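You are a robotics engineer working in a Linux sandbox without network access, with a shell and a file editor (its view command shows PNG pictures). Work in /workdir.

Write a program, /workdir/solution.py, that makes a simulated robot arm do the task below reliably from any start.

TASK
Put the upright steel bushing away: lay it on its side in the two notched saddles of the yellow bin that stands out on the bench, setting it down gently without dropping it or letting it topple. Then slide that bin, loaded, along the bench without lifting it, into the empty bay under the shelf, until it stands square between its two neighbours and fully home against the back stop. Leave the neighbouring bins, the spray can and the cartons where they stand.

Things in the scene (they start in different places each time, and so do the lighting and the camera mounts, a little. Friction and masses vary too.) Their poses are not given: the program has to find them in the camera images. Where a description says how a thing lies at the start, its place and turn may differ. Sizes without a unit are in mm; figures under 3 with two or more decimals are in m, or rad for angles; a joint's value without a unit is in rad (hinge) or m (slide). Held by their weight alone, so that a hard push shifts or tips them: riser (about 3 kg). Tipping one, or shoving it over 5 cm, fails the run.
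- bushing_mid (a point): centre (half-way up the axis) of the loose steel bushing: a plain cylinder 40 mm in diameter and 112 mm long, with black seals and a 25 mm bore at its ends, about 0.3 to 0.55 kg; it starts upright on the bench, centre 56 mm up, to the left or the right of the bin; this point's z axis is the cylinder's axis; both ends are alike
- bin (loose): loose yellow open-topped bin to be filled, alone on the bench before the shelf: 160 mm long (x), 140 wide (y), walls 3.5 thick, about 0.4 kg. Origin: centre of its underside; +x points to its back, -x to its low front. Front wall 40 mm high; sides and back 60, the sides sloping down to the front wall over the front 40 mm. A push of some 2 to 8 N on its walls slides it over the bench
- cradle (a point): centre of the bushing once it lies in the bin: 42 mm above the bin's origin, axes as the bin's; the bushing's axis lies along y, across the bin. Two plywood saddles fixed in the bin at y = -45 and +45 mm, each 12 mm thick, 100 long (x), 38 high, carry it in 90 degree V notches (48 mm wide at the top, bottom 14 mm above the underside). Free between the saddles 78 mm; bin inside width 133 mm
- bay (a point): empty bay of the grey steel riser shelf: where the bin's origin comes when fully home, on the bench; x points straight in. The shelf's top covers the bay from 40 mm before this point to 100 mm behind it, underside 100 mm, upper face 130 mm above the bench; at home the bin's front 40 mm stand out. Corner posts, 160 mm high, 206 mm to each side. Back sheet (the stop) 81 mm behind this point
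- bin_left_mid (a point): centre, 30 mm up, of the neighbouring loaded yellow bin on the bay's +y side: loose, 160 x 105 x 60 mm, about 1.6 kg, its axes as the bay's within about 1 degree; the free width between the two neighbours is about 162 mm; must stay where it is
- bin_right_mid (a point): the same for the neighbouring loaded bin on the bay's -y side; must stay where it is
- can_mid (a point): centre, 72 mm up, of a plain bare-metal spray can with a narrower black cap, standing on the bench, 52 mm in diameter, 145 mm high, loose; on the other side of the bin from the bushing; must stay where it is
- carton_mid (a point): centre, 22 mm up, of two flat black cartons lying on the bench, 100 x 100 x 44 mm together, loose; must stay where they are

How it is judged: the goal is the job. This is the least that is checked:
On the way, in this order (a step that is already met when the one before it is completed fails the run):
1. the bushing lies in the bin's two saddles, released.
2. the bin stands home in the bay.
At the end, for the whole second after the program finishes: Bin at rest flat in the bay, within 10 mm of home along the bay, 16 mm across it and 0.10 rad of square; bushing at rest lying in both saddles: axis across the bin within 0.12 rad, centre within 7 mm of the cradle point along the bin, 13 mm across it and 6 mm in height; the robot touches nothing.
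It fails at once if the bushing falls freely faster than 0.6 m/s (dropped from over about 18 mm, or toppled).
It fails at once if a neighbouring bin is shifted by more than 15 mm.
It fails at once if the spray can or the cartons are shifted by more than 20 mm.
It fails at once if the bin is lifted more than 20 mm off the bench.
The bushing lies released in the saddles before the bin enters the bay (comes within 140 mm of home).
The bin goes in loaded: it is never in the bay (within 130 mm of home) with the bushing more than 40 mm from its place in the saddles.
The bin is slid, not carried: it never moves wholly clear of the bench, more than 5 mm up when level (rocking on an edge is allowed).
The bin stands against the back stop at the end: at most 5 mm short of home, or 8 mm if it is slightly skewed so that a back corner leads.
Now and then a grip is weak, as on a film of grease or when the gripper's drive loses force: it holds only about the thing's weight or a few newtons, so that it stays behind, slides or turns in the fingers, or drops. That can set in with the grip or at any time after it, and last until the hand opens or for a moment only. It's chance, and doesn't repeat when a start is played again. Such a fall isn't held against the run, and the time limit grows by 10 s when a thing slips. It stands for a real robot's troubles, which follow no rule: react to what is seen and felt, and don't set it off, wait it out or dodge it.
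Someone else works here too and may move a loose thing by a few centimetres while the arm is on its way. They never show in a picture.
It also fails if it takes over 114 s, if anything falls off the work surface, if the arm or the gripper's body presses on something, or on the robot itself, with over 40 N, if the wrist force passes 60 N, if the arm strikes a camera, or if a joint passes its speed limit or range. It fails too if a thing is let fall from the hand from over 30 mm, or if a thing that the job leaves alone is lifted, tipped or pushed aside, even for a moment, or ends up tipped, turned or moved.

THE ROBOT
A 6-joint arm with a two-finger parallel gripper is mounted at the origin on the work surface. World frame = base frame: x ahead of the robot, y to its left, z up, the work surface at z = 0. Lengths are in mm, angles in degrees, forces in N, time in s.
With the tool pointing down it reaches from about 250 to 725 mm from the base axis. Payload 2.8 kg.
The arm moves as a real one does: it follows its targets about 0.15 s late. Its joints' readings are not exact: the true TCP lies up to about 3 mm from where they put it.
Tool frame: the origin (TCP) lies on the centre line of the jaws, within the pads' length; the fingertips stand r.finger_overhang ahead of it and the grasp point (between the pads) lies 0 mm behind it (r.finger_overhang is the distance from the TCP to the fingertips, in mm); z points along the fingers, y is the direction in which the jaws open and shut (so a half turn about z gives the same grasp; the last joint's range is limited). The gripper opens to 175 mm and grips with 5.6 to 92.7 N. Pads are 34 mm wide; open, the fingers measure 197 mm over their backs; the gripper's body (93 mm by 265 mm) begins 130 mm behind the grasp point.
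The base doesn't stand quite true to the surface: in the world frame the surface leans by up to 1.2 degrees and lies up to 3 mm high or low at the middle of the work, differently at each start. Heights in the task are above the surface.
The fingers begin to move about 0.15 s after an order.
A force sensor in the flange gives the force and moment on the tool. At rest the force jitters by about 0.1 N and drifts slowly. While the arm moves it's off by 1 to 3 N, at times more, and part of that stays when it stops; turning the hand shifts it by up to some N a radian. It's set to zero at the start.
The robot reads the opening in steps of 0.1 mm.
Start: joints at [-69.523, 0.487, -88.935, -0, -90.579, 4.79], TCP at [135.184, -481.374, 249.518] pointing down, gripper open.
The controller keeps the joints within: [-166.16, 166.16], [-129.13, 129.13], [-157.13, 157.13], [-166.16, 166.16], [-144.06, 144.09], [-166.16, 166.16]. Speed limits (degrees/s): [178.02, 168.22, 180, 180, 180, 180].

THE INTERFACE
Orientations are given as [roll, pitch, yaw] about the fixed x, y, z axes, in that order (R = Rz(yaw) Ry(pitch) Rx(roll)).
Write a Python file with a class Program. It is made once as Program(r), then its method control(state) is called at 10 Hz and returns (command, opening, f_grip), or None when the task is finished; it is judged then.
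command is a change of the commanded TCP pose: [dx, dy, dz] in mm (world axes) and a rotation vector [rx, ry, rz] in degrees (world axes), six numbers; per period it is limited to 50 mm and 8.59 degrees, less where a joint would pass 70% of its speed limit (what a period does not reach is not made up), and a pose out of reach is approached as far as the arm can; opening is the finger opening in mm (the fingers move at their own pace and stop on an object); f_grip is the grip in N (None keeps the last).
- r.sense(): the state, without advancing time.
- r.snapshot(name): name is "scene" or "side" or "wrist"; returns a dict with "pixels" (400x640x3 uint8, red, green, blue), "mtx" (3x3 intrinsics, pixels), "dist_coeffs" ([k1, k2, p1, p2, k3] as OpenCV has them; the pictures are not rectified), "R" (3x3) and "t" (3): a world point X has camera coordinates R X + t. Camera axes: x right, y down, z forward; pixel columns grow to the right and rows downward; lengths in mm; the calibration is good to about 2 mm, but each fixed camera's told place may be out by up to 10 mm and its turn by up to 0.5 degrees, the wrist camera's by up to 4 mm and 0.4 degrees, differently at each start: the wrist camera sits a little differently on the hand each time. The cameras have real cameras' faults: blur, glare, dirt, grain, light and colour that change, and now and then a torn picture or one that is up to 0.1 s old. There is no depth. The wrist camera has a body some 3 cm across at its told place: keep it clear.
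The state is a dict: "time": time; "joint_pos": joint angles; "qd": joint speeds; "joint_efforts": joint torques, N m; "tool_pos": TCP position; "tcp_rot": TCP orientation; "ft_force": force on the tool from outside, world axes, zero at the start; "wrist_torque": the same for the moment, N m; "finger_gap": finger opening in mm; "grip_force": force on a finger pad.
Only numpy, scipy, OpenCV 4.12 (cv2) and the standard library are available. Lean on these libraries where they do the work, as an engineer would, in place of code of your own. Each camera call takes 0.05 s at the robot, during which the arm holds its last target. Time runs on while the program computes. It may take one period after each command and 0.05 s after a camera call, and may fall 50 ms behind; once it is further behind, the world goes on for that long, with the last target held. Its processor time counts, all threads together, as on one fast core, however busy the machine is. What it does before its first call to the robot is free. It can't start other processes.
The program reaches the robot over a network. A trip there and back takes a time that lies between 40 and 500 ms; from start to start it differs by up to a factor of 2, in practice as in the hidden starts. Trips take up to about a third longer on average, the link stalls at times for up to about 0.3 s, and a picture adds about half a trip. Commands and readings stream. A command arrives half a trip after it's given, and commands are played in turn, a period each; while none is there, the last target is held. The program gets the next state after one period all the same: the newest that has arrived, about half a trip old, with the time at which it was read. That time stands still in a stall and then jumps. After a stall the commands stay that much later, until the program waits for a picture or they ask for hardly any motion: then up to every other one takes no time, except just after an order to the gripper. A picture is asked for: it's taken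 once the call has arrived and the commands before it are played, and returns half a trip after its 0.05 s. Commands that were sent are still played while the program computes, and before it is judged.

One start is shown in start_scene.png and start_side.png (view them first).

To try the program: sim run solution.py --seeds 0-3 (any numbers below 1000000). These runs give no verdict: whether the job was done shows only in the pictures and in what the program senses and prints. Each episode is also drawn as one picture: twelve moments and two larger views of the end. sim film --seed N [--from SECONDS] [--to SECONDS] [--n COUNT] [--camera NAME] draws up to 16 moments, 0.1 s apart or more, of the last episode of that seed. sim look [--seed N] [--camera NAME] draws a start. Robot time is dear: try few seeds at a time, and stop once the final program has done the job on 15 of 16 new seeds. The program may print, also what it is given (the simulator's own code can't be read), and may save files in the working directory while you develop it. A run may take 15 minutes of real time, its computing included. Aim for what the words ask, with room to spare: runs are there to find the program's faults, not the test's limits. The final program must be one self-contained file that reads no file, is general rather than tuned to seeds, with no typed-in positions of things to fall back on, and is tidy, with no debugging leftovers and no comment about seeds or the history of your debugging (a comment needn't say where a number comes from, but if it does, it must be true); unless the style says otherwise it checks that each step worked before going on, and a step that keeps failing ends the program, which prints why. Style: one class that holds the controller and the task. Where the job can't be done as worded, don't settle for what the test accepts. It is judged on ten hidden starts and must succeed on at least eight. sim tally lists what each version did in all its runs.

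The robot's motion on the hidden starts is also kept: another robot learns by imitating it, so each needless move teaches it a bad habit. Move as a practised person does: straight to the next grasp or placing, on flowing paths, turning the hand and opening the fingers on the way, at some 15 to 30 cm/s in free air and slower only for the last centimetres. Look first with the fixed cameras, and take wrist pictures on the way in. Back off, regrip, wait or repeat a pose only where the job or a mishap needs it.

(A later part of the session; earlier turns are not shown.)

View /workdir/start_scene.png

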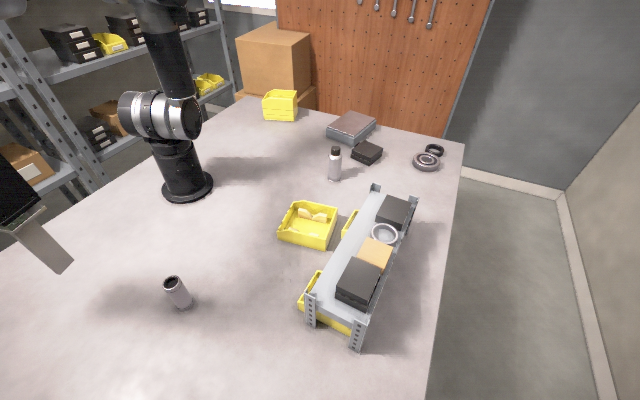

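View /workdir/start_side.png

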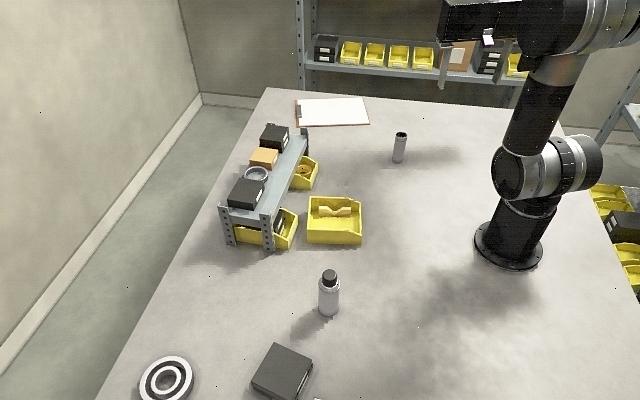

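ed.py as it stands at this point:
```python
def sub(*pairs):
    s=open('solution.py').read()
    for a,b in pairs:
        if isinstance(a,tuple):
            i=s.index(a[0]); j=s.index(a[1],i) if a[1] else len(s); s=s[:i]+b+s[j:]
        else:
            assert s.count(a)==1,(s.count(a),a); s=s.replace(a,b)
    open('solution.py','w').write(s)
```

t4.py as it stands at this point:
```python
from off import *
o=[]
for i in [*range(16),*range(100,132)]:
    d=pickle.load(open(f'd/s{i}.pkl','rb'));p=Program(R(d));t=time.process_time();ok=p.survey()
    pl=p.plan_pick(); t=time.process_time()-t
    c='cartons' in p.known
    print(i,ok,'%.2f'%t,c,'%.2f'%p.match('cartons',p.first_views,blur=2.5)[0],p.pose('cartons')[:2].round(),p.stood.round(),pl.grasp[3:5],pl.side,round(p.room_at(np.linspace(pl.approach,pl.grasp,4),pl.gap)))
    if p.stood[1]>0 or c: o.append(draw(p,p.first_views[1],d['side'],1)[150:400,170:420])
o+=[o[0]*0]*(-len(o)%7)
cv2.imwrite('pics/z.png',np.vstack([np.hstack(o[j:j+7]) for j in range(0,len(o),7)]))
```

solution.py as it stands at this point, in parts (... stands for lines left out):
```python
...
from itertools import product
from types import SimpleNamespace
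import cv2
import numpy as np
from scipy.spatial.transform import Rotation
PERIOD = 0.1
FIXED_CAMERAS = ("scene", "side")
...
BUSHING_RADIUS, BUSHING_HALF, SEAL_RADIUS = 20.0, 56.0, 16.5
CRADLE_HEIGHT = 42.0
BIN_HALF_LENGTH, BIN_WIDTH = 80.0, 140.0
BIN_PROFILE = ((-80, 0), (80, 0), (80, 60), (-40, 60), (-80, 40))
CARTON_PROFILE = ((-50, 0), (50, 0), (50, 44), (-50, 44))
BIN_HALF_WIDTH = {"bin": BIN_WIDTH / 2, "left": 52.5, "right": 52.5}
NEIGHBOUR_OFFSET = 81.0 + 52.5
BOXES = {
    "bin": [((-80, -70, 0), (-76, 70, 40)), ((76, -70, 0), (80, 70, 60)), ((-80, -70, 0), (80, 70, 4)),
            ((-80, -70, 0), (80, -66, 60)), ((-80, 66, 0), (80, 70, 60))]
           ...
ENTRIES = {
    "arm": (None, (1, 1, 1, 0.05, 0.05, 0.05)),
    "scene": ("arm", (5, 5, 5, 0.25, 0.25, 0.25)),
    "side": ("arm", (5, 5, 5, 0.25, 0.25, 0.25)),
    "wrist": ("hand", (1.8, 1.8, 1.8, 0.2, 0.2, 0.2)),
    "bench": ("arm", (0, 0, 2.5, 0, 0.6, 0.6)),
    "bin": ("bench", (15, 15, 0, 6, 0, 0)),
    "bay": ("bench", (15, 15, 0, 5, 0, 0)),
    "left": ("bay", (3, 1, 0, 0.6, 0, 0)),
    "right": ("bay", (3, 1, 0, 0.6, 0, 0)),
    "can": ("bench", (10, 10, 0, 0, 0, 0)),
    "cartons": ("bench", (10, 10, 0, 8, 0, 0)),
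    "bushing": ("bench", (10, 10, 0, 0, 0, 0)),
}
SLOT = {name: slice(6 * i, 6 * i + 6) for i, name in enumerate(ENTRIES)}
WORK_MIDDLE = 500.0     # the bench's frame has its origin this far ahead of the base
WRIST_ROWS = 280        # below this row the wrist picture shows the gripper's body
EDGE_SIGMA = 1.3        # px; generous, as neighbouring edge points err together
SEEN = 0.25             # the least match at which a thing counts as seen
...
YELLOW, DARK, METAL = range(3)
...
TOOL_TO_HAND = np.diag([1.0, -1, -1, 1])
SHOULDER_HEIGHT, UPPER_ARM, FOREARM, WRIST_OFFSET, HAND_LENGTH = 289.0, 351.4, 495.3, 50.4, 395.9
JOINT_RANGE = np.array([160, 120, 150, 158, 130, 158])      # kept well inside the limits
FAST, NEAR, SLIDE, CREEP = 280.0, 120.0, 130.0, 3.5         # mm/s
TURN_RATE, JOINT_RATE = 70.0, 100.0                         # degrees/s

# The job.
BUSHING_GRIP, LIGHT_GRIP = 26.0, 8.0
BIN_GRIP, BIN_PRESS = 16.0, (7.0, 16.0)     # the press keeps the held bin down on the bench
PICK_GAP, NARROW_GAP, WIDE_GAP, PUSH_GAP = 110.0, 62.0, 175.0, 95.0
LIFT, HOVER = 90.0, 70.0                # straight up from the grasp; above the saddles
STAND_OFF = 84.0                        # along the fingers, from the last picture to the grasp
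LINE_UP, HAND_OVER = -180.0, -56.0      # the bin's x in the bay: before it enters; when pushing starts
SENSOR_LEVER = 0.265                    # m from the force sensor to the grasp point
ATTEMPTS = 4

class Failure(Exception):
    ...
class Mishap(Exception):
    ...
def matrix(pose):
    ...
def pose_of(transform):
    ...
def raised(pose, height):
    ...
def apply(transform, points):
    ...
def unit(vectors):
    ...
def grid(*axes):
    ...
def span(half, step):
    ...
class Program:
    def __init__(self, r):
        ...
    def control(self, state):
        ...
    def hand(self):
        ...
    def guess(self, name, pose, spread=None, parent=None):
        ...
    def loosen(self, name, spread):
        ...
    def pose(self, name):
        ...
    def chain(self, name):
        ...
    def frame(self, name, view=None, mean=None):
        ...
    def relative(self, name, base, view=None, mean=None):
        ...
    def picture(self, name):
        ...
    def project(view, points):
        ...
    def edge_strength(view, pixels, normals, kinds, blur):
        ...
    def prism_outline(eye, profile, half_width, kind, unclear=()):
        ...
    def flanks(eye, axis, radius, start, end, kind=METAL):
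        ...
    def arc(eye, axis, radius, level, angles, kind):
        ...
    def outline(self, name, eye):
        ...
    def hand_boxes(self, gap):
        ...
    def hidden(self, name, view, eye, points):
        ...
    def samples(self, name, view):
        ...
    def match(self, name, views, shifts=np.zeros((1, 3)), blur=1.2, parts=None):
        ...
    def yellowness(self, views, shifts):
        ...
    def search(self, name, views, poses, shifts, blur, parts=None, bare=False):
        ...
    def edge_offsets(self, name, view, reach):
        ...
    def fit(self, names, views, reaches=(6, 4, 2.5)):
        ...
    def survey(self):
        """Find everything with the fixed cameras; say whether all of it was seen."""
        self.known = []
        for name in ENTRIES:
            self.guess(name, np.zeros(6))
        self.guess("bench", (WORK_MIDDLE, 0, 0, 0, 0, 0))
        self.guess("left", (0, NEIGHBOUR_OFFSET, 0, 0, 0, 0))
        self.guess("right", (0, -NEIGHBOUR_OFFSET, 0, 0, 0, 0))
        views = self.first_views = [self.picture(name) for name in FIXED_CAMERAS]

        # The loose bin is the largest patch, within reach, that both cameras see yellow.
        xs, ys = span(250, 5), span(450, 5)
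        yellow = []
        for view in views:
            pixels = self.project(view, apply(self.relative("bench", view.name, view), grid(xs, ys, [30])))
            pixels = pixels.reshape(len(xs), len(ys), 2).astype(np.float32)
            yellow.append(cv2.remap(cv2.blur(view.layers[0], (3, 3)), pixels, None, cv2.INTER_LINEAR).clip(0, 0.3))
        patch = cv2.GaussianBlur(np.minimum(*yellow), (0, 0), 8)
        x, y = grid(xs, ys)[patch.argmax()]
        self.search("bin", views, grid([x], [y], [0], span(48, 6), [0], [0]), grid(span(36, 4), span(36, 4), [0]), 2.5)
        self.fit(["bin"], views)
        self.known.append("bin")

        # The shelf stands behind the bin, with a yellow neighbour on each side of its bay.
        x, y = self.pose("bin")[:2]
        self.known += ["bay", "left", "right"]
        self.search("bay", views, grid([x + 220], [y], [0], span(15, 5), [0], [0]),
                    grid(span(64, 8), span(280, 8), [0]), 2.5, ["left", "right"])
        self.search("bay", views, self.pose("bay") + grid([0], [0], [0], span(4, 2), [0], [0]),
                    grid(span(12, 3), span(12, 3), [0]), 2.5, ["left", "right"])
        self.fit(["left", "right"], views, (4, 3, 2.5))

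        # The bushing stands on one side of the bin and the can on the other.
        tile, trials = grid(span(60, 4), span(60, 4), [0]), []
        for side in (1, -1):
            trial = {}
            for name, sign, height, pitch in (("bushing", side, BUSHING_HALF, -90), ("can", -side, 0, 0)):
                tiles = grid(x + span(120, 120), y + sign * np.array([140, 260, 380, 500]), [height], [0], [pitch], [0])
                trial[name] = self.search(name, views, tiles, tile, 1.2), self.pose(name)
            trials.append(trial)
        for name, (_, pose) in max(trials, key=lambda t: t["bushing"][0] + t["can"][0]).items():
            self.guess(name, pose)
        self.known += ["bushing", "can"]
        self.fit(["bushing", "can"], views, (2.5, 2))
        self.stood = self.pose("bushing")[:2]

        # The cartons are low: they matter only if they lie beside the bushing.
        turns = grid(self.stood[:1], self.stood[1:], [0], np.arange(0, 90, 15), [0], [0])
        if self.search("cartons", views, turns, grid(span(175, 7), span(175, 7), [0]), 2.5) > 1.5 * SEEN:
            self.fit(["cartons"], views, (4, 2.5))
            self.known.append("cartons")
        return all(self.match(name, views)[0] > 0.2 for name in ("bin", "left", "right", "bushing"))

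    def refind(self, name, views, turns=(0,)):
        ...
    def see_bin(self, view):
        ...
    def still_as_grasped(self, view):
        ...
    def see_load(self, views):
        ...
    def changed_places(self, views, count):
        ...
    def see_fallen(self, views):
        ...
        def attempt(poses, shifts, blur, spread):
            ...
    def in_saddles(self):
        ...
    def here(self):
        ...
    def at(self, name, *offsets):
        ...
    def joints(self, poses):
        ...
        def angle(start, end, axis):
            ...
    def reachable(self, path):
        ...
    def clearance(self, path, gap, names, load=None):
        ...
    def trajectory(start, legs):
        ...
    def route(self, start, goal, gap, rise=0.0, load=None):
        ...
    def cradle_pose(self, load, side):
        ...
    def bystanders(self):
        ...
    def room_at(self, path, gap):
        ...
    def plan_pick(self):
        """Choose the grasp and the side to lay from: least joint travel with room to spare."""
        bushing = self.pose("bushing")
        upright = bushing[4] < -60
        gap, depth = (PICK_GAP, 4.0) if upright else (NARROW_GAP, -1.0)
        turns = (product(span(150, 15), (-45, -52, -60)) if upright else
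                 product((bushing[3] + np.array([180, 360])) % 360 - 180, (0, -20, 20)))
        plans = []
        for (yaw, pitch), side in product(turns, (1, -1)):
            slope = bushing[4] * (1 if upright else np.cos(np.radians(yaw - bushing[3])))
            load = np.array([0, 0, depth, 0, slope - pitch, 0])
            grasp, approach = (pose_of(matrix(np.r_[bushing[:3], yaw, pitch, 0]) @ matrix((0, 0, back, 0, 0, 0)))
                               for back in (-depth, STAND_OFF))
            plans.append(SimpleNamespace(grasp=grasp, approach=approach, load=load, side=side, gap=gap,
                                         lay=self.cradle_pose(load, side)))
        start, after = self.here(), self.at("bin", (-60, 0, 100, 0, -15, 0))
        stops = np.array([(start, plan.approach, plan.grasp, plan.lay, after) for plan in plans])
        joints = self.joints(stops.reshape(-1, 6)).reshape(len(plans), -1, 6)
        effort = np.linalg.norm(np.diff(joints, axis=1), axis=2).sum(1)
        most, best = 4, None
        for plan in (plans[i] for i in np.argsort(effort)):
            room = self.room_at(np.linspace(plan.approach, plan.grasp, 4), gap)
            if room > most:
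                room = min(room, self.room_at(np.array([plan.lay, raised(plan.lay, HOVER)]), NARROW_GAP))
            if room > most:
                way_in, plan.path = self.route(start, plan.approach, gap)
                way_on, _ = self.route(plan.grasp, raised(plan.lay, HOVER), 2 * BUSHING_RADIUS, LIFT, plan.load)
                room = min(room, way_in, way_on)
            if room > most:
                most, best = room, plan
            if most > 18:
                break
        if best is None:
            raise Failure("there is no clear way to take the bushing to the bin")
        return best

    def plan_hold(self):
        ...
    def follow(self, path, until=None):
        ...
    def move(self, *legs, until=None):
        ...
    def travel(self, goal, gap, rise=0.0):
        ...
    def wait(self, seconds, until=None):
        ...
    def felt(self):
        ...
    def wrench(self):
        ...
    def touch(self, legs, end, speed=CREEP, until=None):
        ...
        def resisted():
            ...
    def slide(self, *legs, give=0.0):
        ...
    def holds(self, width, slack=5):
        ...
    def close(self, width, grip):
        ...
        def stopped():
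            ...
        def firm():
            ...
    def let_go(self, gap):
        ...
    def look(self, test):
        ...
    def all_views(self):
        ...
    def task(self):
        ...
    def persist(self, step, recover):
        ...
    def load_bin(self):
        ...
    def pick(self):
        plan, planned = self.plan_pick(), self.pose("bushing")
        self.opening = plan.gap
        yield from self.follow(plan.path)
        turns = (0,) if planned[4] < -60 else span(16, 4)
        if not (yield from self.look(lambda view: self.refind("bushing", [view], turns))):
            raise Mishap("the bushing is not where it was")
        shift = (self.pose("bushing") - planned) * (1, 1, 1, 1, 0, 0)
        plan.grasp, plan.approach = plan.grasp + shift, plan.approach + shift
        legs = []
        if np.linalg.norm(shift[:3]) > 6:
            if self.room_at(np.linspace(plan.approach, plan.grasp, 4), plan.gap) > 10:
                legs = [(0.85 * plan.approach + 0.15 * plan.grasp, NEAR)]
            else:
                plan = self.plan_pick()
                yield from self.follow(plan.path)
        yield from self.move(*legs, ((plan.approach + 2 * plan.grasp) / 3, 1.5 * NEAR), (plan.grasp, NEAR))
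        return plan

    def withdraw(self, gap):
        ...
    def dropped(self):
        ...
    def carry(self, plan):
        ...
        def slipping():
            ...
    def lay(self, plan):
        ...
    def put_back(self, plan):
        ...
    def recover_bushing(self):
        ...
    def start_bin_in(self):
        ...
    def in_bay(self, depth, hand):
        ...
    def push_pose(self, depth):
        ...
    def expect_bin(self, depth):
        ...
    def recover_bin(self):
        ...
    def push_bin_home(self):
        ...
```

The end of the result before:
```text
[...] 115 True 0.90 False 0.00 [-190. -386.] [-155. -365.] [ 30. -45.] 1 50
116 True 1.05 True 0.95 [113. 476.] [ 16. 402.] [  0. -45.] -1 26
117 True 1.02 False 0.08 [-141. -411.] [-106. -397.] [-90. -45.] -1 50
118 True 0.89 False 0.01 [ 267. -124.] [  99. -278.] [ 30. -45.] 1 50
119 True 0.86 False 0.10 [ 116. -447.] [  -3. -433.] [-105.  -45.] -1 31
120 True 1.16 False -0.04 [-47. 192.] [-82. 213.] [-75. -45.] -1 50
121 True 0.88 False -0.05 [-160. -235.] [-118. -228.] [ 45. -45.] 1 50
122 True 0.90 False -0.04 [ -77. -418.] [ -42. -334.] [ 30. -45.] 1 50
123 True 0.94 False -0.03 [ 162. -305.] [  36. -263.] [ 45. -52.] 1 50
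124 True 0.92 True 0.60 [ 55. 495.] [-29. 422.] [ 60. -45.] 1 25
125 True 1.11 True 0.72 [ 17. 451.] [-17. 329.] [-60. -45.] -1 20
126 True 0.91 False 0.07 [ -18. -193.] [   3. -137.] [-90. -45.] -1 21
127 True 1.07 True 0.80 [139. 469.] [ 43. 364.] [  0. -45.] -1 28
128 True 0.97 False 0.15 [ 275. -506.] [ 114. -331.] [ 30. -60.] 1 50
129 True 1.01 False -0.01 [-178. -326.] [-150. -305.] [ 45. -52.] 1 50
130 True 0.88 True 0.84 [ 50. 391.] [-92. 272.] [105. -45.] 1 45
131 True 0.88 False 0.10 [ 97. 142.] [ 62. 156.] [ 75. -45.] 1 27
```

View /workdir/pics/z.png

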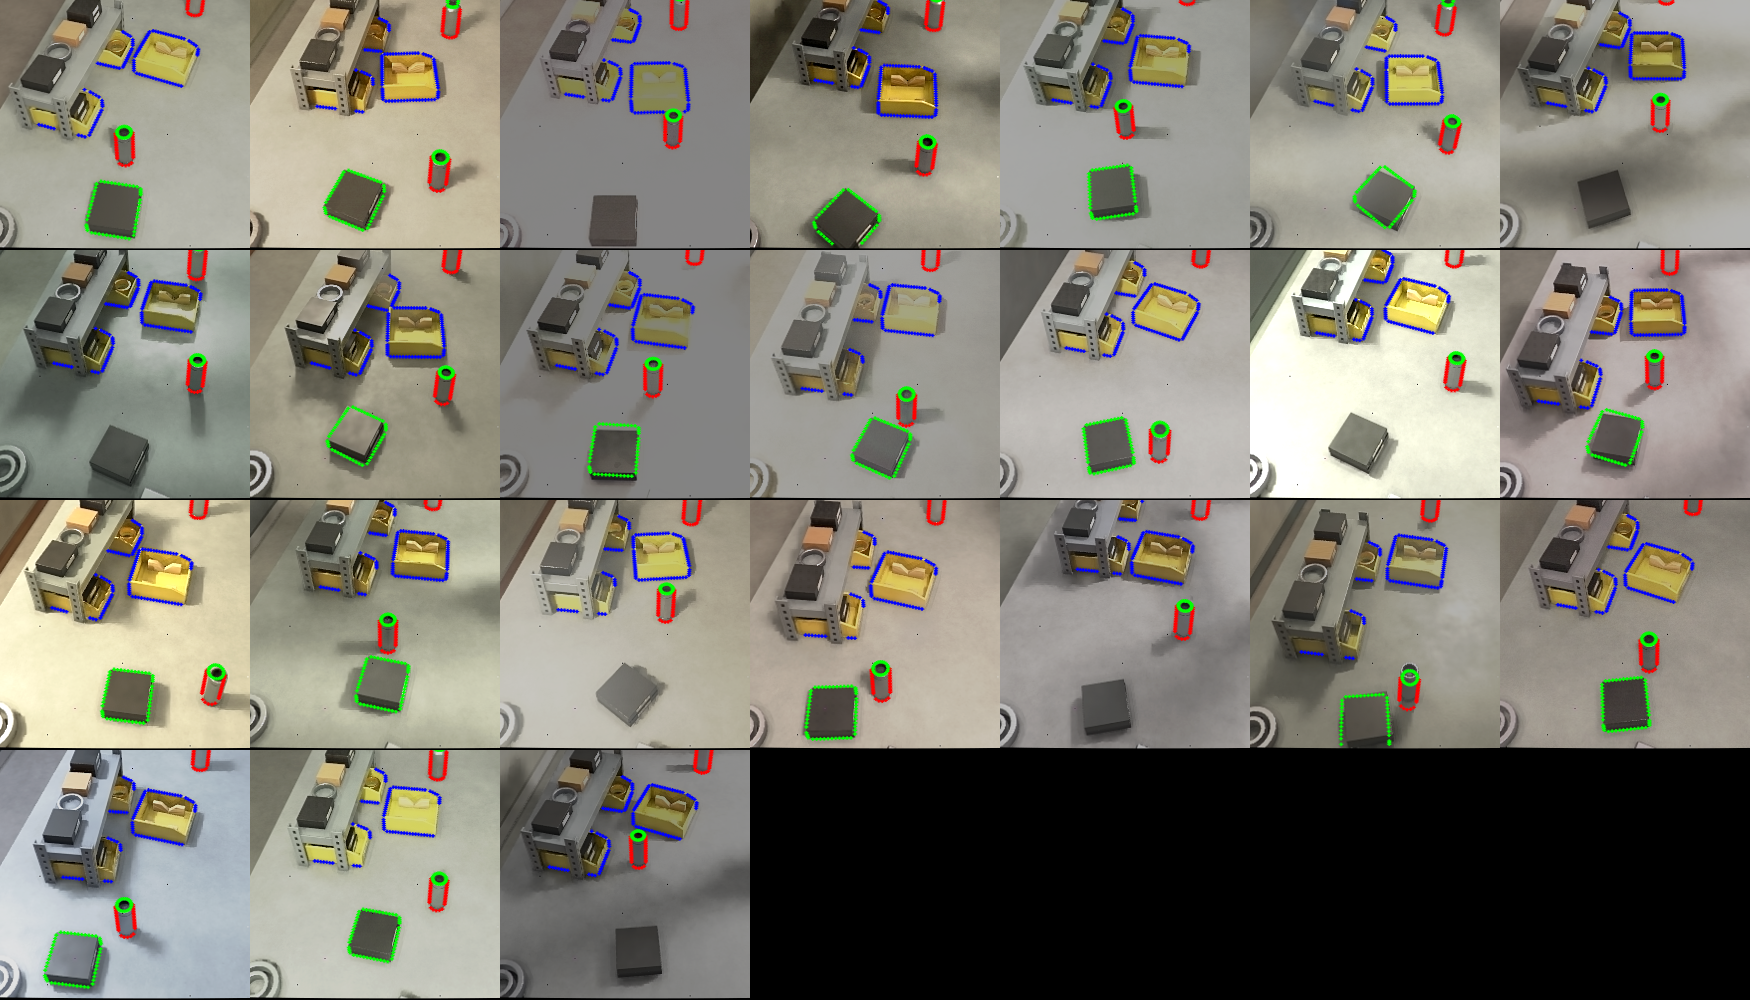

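```bash
cd /workdir; python3 - <<'E'
from ed import sub
sub(
('''            self.fit(["cartons"], views, (4, 2.5))
''','''            self.search("cartons", views, self.pose("cartons") + grid([0], [0], [0], span(8, 4), [0], [0]),
                        grid(span(12, 3), span(12, 3), [0]), 2.5)
'''),
('"cartons": ("bench", (10, 10, 0, 8, 0, 0))','"cartons": ("bench", (0, 0, 0, 0, 0, 0))'),
("gap, depth = (PICK_GAP, 4.0) if upright else (NARROW_GAP, -1.0)","gaps, depth = ((PICK_GAP, NARROW_GAP), 4.0) if upright else ((NARROW_GAP,), -1.0)"),
("for (yaw, pitch), side in product(turns, (1, -1)):","for (yaw, pitch), side, gap in product(turns, (1, -1), gaps):"),
("axis=2).sum(1)\n","axis=2).sum(1)\n        effort += [40 * (plan.gap < PICK_GAP) for plan in plans]    # wide fingers forgive more\n"),
("plan.grasp, 4), gap)\n","plan.grasp, 4), plan.gap)\n"),
("self.route(start, plan.approach, gap)","self.route(start, plan.approach, PICK_GAP)"),
("        self.opening = plan.gap\n","        self.opening = PICK_GAP\n"),
("        yield from self.move(*legs, ((plan","        self.opening = plan.gap\n        yield from self.move(*legs, ((plan"),
("PICK_GAP, NARROW_GAP, WIDE_GAP, PUSH_GAP = 110.0, 62.0,","PICK_GAP, NARROW_GAP, WIDE_GAP, PUSH_GAP = 110.0, 66.0,"),
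)
E
OMP_NUM_THREADS=1 python3 t4.py | awk '$NF<25'; cat -n solution.py | sed -n 1,420p
```

```bash
cd /workdir; cat -n solution.py | sed -n '420,800p'
```

```bash
cd /workdir; cat -n solution.py | sed -n '800,$p'
```

```text
7 True 1.03 True 0.79 [ 57. 430.] [ 64. 246.] [ 75. -45.] 1 24
106 True 1.88 True 0.96 [ 68. 420.] [-51. 406.] [-60. -45.] -1 17
124 True 0.99 True 0.56 [ 58. 490.] [-29. 422.] [ 60. -45.] 1 19
125 True 1.17 True 0.71 [ 18. 448.] [-17. 329.] [-60. -45.] -1 18
126 True 0.97 False 0.07 [ -18. -193.] [   3. -137.] [-90. -45.] -1 21
     1	"""Lay the steel bushing in the yellow bin's saddles, then slide the bin home into its bay.
     2	
     3	Seeing: the outlines of the known shapes are fitted to image edges. One Kalman filter holds
     4	the poses of the things together with the errors of the cameras, the bench and the arm.
     5	Moving: the hand takes the bushing at a slant and swings through a quarter turn to lay it
     6	down. It then holds the bin by its side walls to line it up and start it into the bay, and,
     7	as the fingers do not fit between the neighbours, pushes it the last stretch by its front.
     8	
     9	Units are mm, degrees, N and s. A pose is (x, y, z, yaw, pitch, roll). Hand poses are planned
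    10	in the bench's frame; a negative pitch swings the fingertips out towards the hand's yaw.
    11	"""
    12	from itertools import product
    13	from types import SimpleNamespace
    14	
    15	import cv2
    16	import numpy as np
    17	from scipy.spatial.transform import Rotation
    18	
    19	PERIOD = 0.1
    20	FIXED_CAMERAS = ("scene", "side")
    21	
    22	# Things. Boxes are (lower corner, upper corner) in the thing's own frame.
    23	BUSHING_RADIUS, BUSHING_HALF, SEAL_RADIUS = 20.0, 56.0, 16.5
    24	CRADLE_HEIGHT = 42.0
    25	BIN_HALF_LENGTH, BIN_WIDTH = 80.0, 140.0
    26	BIN_PROFILE = ((-80, 0), (80, 0), (80, 60), (-40, 60), (-80, 40))
    27	CARTON_PROFILE = ((-50, 0), (50, 0), (50, 44), (-50, 44))
    28	BIN_HALF_WIDTH = {"bin": BIN_WIDTH / 2, "left": 52.5, "right": 52.5}
    29	NEIGHBOUR_OFFSET = 81.0 + 52.5
    30	BOXES = {
    31	    "bin": [((-80, -70, 0), (-76, 70, 40)), ((76, -70, 0), (80, 70, 60)), ((-80, -70, 0), (80, 70, 4)),
    32	            ((-80, -70, 0), (80, -66, 60)), ((-80, 66, 0), (80, 70, 60))]
    33	           + [((x, y, 0), (x + 26, y + 12, 38)) for x in (-50, 24) for y in (-51, 39)],
    34	    "left": [((-80, -52.5, 0), (80, 52.5, 60))],
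    35	    "right": [((-80, -52.5, 0), (80, 52.5, 60))],
    36	    "bay": [((-40, -206, 100), (100, 206, 130)), ((0, -195, 130), (100, 195, 190)),
    37	            ((-43, 180, 0), (-12, 209, 160)), ((-43, -209, 0), (-12, -180, 160)),
    38	            ((72, 180, 0), (103, 209, 160)), ((72, -209, 0), (103, -180, 160))],
    39	    "can": [((-24, -24, 0), (24, 24, 145))],
    40	    "cartons": [((-52, -52, 0), (52, 52, 44))],
    41	    "bushing": [((-56, -18, -18), (56, 18, 18))],
    42	}
    43	
    44	# The filter's entries: parent frame and the standard deviations of a first guess.
    45	ENTRIES = {
    46	    "arm": (None, (1, 1, 1, 0.05, 0.05, 0.05)),
    47	    "scene": ("arm", (5, 5, 5, 0.25, 0.25, 0.25)),
    48	    "side": ("arm", (5, 5, 5, 0.25, 0.25, 0.25)),
    49	    "wrist": ("hand", (1.8, 1.8, 1.8, 0.2, 0.2, 0.2)),
    50	    "bench": ("arm", (0, 0, 2.5, 0, 0.6, 0.6)),
    51	    "bin": ("bench", (15, 15, 0, 6, 0, 0)),
    52	    "bay": ("bench", (15, 15, 0, 5, 0, 0)),
    53	    "left": ("bay", (3, 1, 0, 0.6, 0, 0)),
    54	    "right": ("bay", (3, 1, 0, 0.6, 0, 0)),
    55	    "can": ("bench", (10, 10, 0, 0, 0, 0)),
    56	    "cartons": ("bench", (0, 0, 0, 0, 0, 0)),
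    57	    "bushing": ("bench", (10, 10, 0, 0, 0, 0)),
    58	}
    59	SLOT = {name: slice(6 * i, 6 * i + 6) for i, name in enumerate(ENTRIES)}
    60	WORK_MIDDLE = 500.0     # the bench's frame has its origin this far ahead of the base
    61	WRIST_ROWS = 280        # below this row the wrist picture shows the gripper's body
    62	EDGE_SIGMA = 1.3        # px; generous, as neighbouring edge points err together
    63	SEEN = 0.25             # the least match at which a thing counts as seen
    64	
    65	# Kinds of edge: yellow inside, dark inside, and metal (any step in brightness, or yellow outside).
    66	YELLOW, DARK, METAL = range(3)
    67	
    68	# The arm. The hand's frame is the tool's turned about x, so that z points to the wrist.
    69	TOOL_TO_HAND = np.diag([1.0, -1, -1, 1])
    70	SHOULDER_HEIGHT, UPPER_ARM, FOREARM, WRIST_OFFSET, HAND_LENGTH = 289.0, 351.4, 495.3, 50.4, 395.9
    71	JOINT_RANGE = np.array([160, 120, 150, 158, 130, 158])      # kept well inside the limits
    72	FAST, NEAR, SLIDE, CREEP = 280.0, 120.0, 130.0, 3.5         # mm/s
    73	TURN_RATE, JOINT_RATE = 70.0, 100.0                         # degrees/s
    74	
    75	# The job.
    76	BUSHING_GRIP, LIGHT_GRIP = 26.0, 8.0
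    77	BIN_GRIP, BIN_PRESS = 16.0, (7.0, 16.0)     # the press keeps the held bin down on the bench
    78	PICK_GAP, NARROW_GAP, WIDE_GAP, PUSH_GAP = 110.0, 66.0, 175.0, 95.0
    79	LIFT, HOVER = 90.0, 70.0                # straight up from the grasp; above the saddles
    80	STAND_OFF = 84.0                        # along the fingers, from the last picture to the grasp
    81	LINE_UP, HAND_OVER = -180.0, -56.0      # the bin's x in the bay: before it enters; when pushing starts
    82	SENSOR_LEVER = 0.265                    # m from the force sensor to the grasp point
    83	ATTEMPTS = 4
    84	
    85	
    86	class Failure(Exception):
    87	    """The job cannot go on; the message says why."""
    88	
    89	
    90	class Mishap(Exception):
    91	    """A step went wrong in a way that another try may mend."""
    92	
    93	
    94	def matrix(pose):
    95	    """4x4 transform(s) of pose(s)."""
    96	    pose = np.asarray(pose, float)
    97	    out = np.zeros(pose.shape[:-1] + (4, 4))
    98	    out[..., :3, :3] = Rotation.from_euler("ZYX", pose[..., 3:], degrees=True).as_matrix()
    99	    out[..., :3, 3] = pose[..., :3]
   100	    out[..., 3, 3] = 1
   101	    return out
   102	
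   103	
   104	def pose_of(transform):
   105	    return np.r_[transform[:3, 3], Rotation.from_matrix(transform[:3, :3]).as_euler("ZYX", degrees=True)]
   106	
   107	
   108	def raised(pose, height):
   109	    return pose + np.array([0, 0, height, 0, 0, 0])
   110	
   111	
   112	def apply(transform, points):
   113	    return points @ np.swapaxes(transform[..., :3, :3], -1, -2) + transform[..., None, :3, 3]
   114	
   115	
   116	def unit(vectors):
   117	    return vectors / np.maximum(np.linalg.norm(vectors, axis=-1, keepdims=True), 1e-9)
   118	
   119	
   120	def grid(*axes):
   121	    return np.stack(np.meshgrid(*axes, indexing="ij"), -1).reshape(-1, len(axes)).astype(float)
   122	
   123	
   124	def span(half, step):
   125	    return np.arange(-(half // step), half // step + 1) * float(step)
   126	
   127	
   128	class Program:
   129	    def __init__(self, r):
   130	        self.r = r
   131	        self.state = r.sense()
   132	        self.command = self.hand()
   133	        self.opening, self.grip = WIDE_GAP, BUSHING_GRIP
   134	        self.mean = np.zeros(6 * len(ENTRIES))
   135	        self.cov = np.zeros((len(self.mean), len(self.mean)))
   136	        self.parent, self.known = {}, []
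   137	        self.wrist_mount = self.first_views = self.stood = None
   138	        self.unloaded = self.wrench()
   139	        self.steps = self.task()
   140	
   141	    def control(self, state):
   142	        self.state = state
   143	        try:
   144	            target = next(self.steps)
   145	        except StopIteration:
   146	            return None
   147	        except Failure as failure:
   148	            print("Stopped:", failure)
   149	            return None
   150	        turn = Rotation.from_matrix(target[:3, :3] @ self.command[:3, :3].T).as_rotvec(degrees=True)
   151	        step = np.r_[target[:3, 3] - self.command[:3, 3], turn]
   152	        self.command = target
   153	        return step, self.opening, self.grip
   154	
   155	    def hand(self):
   156	        """The hand's frame as last read."""
   157	        return matrix(np.r_[self.state["tool_pos"], self.state["tcp_rot"][::-1]]) @ TOOL_TO_HAND
   158	
   159	    # ---------------------------------------------------------------- estimate
   160	
   161	    def guess(self, name, pose, spread=None, parent=None):
   162	        """Forget what was known of an entry and start it anew."""
   163	        slot = SLOT[name]
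   164	        self.parent[name] = parent or ENTRIES[name][0]
   165	        self.mean[slot] = pose
   166	        self.cov[slot, :] = self.cov[:, slot] = 0
   167	        self.loosen(name, ENTRIES[name][1] if spread is None else spread)
   168	
   169	    def loosen(self, name, spread):
   170	        self.cov[SLOT[name], SLOT[name]] += np.diag(np.square(spread))
   171	
   172	    def pose(self, name):
   173	        """An entry's pose in its parent's frame."""
   174	        return self.mean[SLOT[name]].copy()
   175	
   176	    def chain(self, name):
   177	        return [name] + self.chain(self.parent[name]) if name in ENTRIES else []
   178	
   179	    def frame(self, name, view=None, mean=None):
   180	        """An entry's frame in the coordinates that the arm reads and is commanded in."""
   181	        if name is None:
   182	            return np.eye(4)
   183	        if name == "hand":
   184	            return view.hand if view else self.command
   185	        own = matrix((self.mean if mean is None else mean)[..., SLOT[name]])
   186	        if view and name == view.name:
   187	            return view.mount @ own if name == "wrist" else self.frame("arm", view, mean) @ view.mount @ own
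   188	        return self.frame(self.parent[name], view, mean) @ own
   189	
   190	    def relative(self, name, base, view=None, mean=None):
   191	        return np.linalg.inv(self.frame(base, view, mean)) @ self.frame(name, view, mean)
   192	
   193	    # ---------------------------------------------------------------- pictures
   194	
   195	    def picture(self, name):
   196	        """Take a picture; keep it rectified, as slopes of yellowness and of brightness."""
   197	        shot = self.r.snapshot(name)
   198	        self.state = self.r.sense()
   199	        mtx = np.asarray(shot["mtx"], float)
   200	        image = cv2.undistort(shot["pixels"], mtx, np.asarray(shot["dist_coeffs"], float))
   201	        image = cv2.medianBlur(image, 3) if name == "side" else image
   202	        image = image[:WRIST_ROWS] if name == "wrist" else image
   203	        middle = image if name == "wrist" else image[120:360, 160:460]
   204	        image = image / np.median(middle[::4, ::4].reshape(-1, 3), 0).clip(1).astype(np.float32)
   205	        red, green, blue = cv2.split(image)
   206	        grey = (red + green + blue) / 3
   207	        level = cv2.blur(grey, (31, 31)) + 0.1
   208	        to_camera = np.eye(4)
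   209	        to_camera[:3, :3], to_camera[:3, 3] = shot["R"], shot["t"]
   210	        view = SimpleNamespace(name=name, mtx=mtx, mount=np.linalg.inv(to_camera), hand=self.hand(),
   211	                               gap=self.state["finger_gap"], slopes={},
   212	                               layers=((np.minimum(red, green) - blue) / level, grey / level))
   213	        if name == "wrist":
   214	            self.loosen("arm", (0.7, 0.7, 0.7, 0.03, 0.03, 0.03))
   215	            if self.wrist_mount is None:
   216	                self.wrist_mount = np.linalg.inv(view.hand) @ view.mount
   217	            view.hand = view.mount @ np.linalg.inv(self.wrist_mount)
   218	        return view
   219	
   220	    @staticmethod
   221	    def project(view, points):
   222	        pixels = points @ view.mtx.T
   223	        return pixels[..., :2] / np.maximum(pixels[..., 2:], 1e-3)
   224	
   225	    @staticmethod
   226	    def edge_strength(view, pixels, normals, kinds, blur):
   227	        """How much the picture looks like an edge of each kind at pixels[..., sample, :]."""
   228	        if blur not in view.slopes:
   229	            smooth = [cv2.GaussianBlur(layer, (0, 0), blur) for layer in view.layers]
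   230	            view.slopes[blur] = cv2.merge([cv2.Sobel(layer, cv2.CV_32F, dx, 1 - dx, scale=blur / 3)
   231	                                           for layer in smooth for dx in (1, 0)])
   232	        slopes = cv2.remap(view.slopes[blur], pixels.astype(np.float32), None, cv2.INTER_LINEAR)
   233	        nx, ny = normals.T.astype(np.float32)
   234	        yellower = slopes[..., 0] * nx + slopes[..., 1] * ny
   235	        brighter = slopes[..., 2] * nx + slopes[..., 3] * ny
   236	        across = np.where(kinds == METAL, np.maximum(np.abs(brighter), yellower),
   237	                          np.where(kinds == YELLOW, -yellower, brighter))
   238	        along = np.where(kinds == YELLOW, slopes[..., 1] * nx - slopes[..., 0] * ny,
   239	                         slopes[..., 3] * nx - slopes[..., 2] * ny)
   240	        return across, np.abs(along)
   241	
   242	    # ---------------------------------------------------------------- outlines
   243	    # An outline is a list of (points, tangents, a point inside, kind) seen from `eye`.
   244	
   245	    @staticmethod
   246	    def prism_outline(eye, profile, half_width, kind, unclear=()):
   247	        """The silhouette of an (x, z) profile drawn out along y, less the `unclear` cross edges."""
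   248	        corners = np.insert(np.array(profile, float), 1, 0, axis=1)
   249	        runs = np.roll(corners, -1, 0) - corners
   250	        facing = np.sum(np.cross((0, 1, 0), runs) * (eye - corners), 1) > 0
   251	        side = np.array([0, half_width, 0])
   252	        lines = []
   253	        for i, (corner, run) in enumerate(zip(corners, runs)):
   254	            if facing[i] != facing[i - 1] and i not in unclear:
   255	                lines.append((corner - side, 2 * side))
   256	            lines += [(corner + sign * side, run) for sign in (1, -1)
   257	                      if facing[i] != (sign * eye[1] > half_width)]
   258	        outline = []
   259	        for start, run in lines:
   260	            shares = np.linspace(0, 1, 2 + int(np.linalg.norm(run) / 9))[1:-1]
   261	            outline.append((start + np.outer(shares, run), run, corners.mean(0), kind))
   262	        return outline
   263	
   264	    @staticmethod
   265	    def flanks(eye, axis, radius, start, end, kind=METAL):
   266	        """The two sides of a cylinder about `axis`."""
   267	        off = eye - (eye @ axis) * axis
   268	        cosine = radius / max(np.linalg.norm(off), 2 * radius)
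   269	        centres = np.outer(np.arange(start + 4, end - 2, 7), axis)
   270	        return [(centres + radius * (cosine * unit(off) + sine * np.cross(axis, unit(off))), axis, centres, kind)
   271	                for sine in np.sqrt(1 - cosine ** 2) * np.array([1, -1])]
   272	
   273	    @staticmethod
   274	    def arc(eye, axis, radius, level, angles, kind):
   275	        """Part of a circle about `axis`; angle 0 is nearest to the eye."""
   276	        near = unit(eye - (eye @ axis) * axis)
   277	        angles = np.radians(angles)
   278	        spokes = np.outer(np.cos(angles), near) + np.outer(np.sin(angles), np.cross(axis, near))
   279	        return [(level * axis + radius * spokes, np.cross(axis, spokes), level * axis, kind)]
   280	
   281	    def outline(self, name, eye):
   282	        if name in BIN_HALF_WIDTH:
   283	            # The top is open at the knee, and a front seen edge-on blurs into its rim.
   284	            edge_on = -0.2 < unit(eye - (-BIN_HALF_LENGTH, 0, 20))[0] < 0
   285	            return self.prism_outline(eye, BIN_PROFILE, BIN_HALF_WIDTH[name], YELLOW, (0, 3, 4) if edge_on else (3,))
   286	        if name == "cartons":
   287	            return self.prism_outline(eye, CARTON_PROFILE, 50, DARK)
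   288	        if name == "can":
   289	            up = np.array([0, 0, 1.0])
   290	            return (self.flanks(eye, up, 26, 0, 108) + self.arc(eye, up, 26, 0, span(60, 20), METAL)
   291	                    + self.flanks(eye, up, 17, 122, 148, DARK) + self.arc(eye, up, 17, 120, span(60, 15), DARK)
   292	                    + self.arc(eye, up, 17, 145, 180 + span(75, 15), DARK))
   293	        axis = np.array([np.copysign(1, eye[0]), 0, 0])
   294	        outline = (self.flanks(eye, axis, BUSHING_RADIUS, -BUSHING_HALF, BUSHING_HALF)
   295	                   + self.arc(eye, axis, BUSHING_RADIUS, -BUSHING_HALF, span(60, 24), METAL))
   296	        if unit(eye - BUSHING_HALF * axis) @ axis > 0.25:
   297	            return outline + self.arc(eye, axis, SEAL_RADIUS, BUSHING_HALF, np.arange(0, 360, 15), DARK)
   298	        return outline + self.arc(eye, axis, BUSHING_RADIUS, BUSHING_HALF, span(60, 24), METAL)
   299	
   300	    def hand_boxes(self, gap):
   301	        """Fingers, their carriers, body, camera and wrist, in the hand's frame."""
   302	        tip, half = -self.r.finger_overhang, gap / 2
   303	        return [((-17, half, tip), (17, half + 11, 130)), ((-17, -half - 11, tip), (17, -half, 130)),
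   304	                ((-25, -half - 30, 115), (25, half + 30, 130)), ((-74, -133, 130), (25, 133, 215)),
   305	                ((25, -45, 210), (88, 0, 250)), ((-50, -50, 215), (50, 50, 400))]
   306	
   307	    def hidden(self, name, view, eye, points):
   308	        """Which points (in the arm's coordinates) something else covers or blends into."""
   309	        hidden = np.zeros(len(points), bool)
   310	        others = {other: BOXES[other] for other in self.known if other != name}
   311	        others["hand"] = self.hand_boxes(view.gap)[:2 if view.name == "wrist" else None]
   312	        for other, boxes in others.items():
   313	            inverse = np.linalg.inv(self.frame(other, view))
   314	            origin = apply(inverse, eye[None])
   315	            rays = apply(inverse, points) - origin
   316	            bounds = np.array(boxes, float) + np.array([[-3], [3]])
   317	            cuts = (bounds[:, :, None] - origin) / np.where(rays == 0, 1e-9, rays)
   318	            enter, leave = cuts.min(1).max(-1), cuts.max(1).min(-1)
   319	            reach = np.inf if name in BIN_HALF_WIDTH and other in BIN_HALF_WIDTH else 1
   320	            hidden |= ((enter < leave) & (enter < reach) & (leave > 0)).any(0)
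   321	        return hidden
   322	
   323	    def samples(self, name, view):
   324	        """The thing's visible outline: points in its frame, pixels, outward normals, kinds."""
   325	        to_camera = self.relative(name, view.name, view)
   326	        parts = self.outline(name, np.linalg.inv(to_camera)[:3, 3])
   327	        points, tangents, inside = (np.vstack([np.broadcast_to(part[i], part[0].shape) for part in parts])
   328	                                    for i in range(3))
   329	        kinds = np.concatenate([np.full(len(part[0]), part[3]) for part in parts])
   330	        pixels, ahead, inside = (self.project(view, apply(to_camera, p))
   331	                                 for p in (points, points + unit(tangents), inside))
   332	        normals = unit((ahead - pixels) @ np.array([[0, 1.0], [-1, 0]]))
   333	        normals *= np.sign(np.sum(normals * (pixels - inside), 1, keepdims=True))
   334	        keep = np.all((pixels > 5) & (pixels < np.array(view.layers[0].shape[::-1]) - 5), 1)
   335	        keep &= ~self.hidden(name, view, self.frame(view.name, view)[:3, 3], apply(self.frame(name, view), points))
   336	        return points[keep], pixels[keep], normals[keep], kinds[keep]
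   337	
   338	    # ---------------------------------------------------------------- finding and fitting
   339	
   340	    def match(self, name, views, shifts=np.zeros((1, 3)), blur=1.2, parts=None):
   341	        """How well (up to 1) the outline meets edges, for each shift in the parent's frame."""
   342	        total, count = np.zeros(len(shifts)), 0
   343	        for view, part in product(views, parts or [name]):
   344	            points, _, normals, kinds = self.samples(part, view)
   345	            if len(points):
   346	                moved = shifts @ self.relative(self.parent[name], view.name, view)[:3, :3].T
   347	                points = apply(self.relative(part, view.name, view), points) + moved[:, None]
   348	                across, along = self.edge_strength(view, self.project(view, points), normals, kinds, blur)
   349	                full = np.choose(kinds, (0.2, 0.2, 0.08)).astype(np.float32)
   350	                total += np.tanh((across - along) / full).sum(1)
   351	                count += len(kinds)
   352	        return total / max(count, 25 * len(views))
   353	
   354	    def yellowness(self, views, shifts):
   355	        """How yellow (0 to 1) the pictures are along the axis of the shifted bushing."""
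   356	        axis, shares = grid(span(48, 12), [0], [0]), []
   357	        for view in views:
   358	            points = apply(self.frame("bushing", view), axis)
   359	            camera = self.frame(view.name, view)
   360	            points = points[~self.hidden("bushing", view, camera[:3, 3], points)]
   361	            if len(points):
   362	                points = apply(np.linalg.inv(camera), points + (shifts @ self.frame("bench")[:3, :3].T)[:, None])
   363	                shares.append(cv2.remap(view.layers[0], self.project(view, points).astype(np.float32),
   364	                                        None, cv2.INTER_LINEAR))
   365	        return np.clip(np.hstack(shares) / 0.25 - 0.4, 0, 1).mean(1) if shares else 1.0
   366	
   367	    def search(self, name, views, poses, shifts, blur, parts=None, bare=False):
   368	        """Move the entry to the best of `poses` plus `shifts`; a `bare` one must not look yellow."""
   369	        best, found = -np.inf, None
   370	        for pose in poses:
   371	            self.mean[SLOT[name]] = pose
   372	            scores = self.match(name, views, shifts, blur, parts)
   373	            if bare:
   374	                scores -= 0.6 * self.yellowness(views, shifts)
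   375	            if scores.max() > best:
   376	                best, found = scores.max(), pose + np.r_[shifts[scores.argmax()], 0, 0, 0]
   377	        self.mean[SLOT[name]] = found
   378	        return best
   379	
   380	    def edge_offsets(self, name, view, reach):
   381	        """Look along each outline normal for the edge; return offsets (px), Jacobian, weights."""
   382	        points, pixels, normals, kinds = self.samples(name, view)
   383	        jacobian = np.zeros((len(points), len(self.mean)))
   384	        if not len(points):
   385	            return np.zeros(0), jacobian, np.zeros(0)
   386	        steps = span(reach + 1, 0.25)
   387	        across, along = self.edge_strength(view, pixels + steps[:, None, None] * normals, normals, kinds, 1.2)
   388	        peak = np.argmax(across * np.exp(-0.5 * (steps[:, None] / (1.5 * reach)) ** 2), 0)
   389	        strength = (across - along)[peak, np.arange(len(peak))]
   390	        weights = np.clip(strength / 0.15, 0, 1) ** 2 * (np.abs(steps[peak]) <= reach)
   391	        weights *= np.choose(kinds, (1, 1, 0.3)) * (1 if view.name == "wrist" else 0.12)
   392	        columns = np.concatenate([np.r_[SLOT[entry]] for entry in {*self.chain(name), *self.chain(view.name)}])
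   393	        nudged = self.mean + 0.01 * np.eye(len(self.mean))[columns]
   394	        moved = self.project(view, apply(self.relative(name, view.name, view, nudged), points))
   395	        jacobian[:, columns] = np.sum((moved - pixels) * normals, -1).T / 0.01
   396	        return steps[peak], jacobian, weights
   397	
   398	    def fit(self, names, views, reaches=(6, 4, 2.5)):
   399	        """Iterated Kalman update from the edges of the named things."""
   400	        prior, identity = self.mean.copy(), np.eye(len(self.mean))
   401	        for reach in reaches:
   402	            found = [self.edge_offsets(name, view, reach) for name, view in product(names, views)]
   403	            offsets, jacobian, weights = (np.concatenate(column) for column in zip(*found))
   404	            offsets = offsets + jacobian @ (self.mean - prior)
   405	            change = self.mean - prior
   406	            for _ in range(4):
   407	                robust = weights / (1 + ((offsets - jacobian @ change) / (0.4 * reach)) ** 2) / EDGE_SIGMA ** 2
   408	                cov = np.linalg.solve(identity + self.cov @ (jacobian.T * robust) @ jacobian, self.cov)
   409	                change = cov @ (jacobian.T @ (robust * offsets))
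   410	            self.mean = prior + change
   411	        self.cov = (cov + cov.T) / 2
   412	
   413	    def survey(self):
   414	        """Find everything with the fixed cameras; say whether all of it was seen."""
   415	        self.known = []
   416	        for name in ENTRIES:
   417	            self.guess(name, np.zeros(6))
   418	        self.guess("bench", (WORK_MIDDLE, 0, 0, 0, 0, 0))
   419	        self.guess("left", (0, NEIGHBOUR_OFFSET, 0, 0, 0, 0))
   420	        self.guess("right", (0, -NEIGHBOUR_OFFSET, 0, 0, 0, 0))
```

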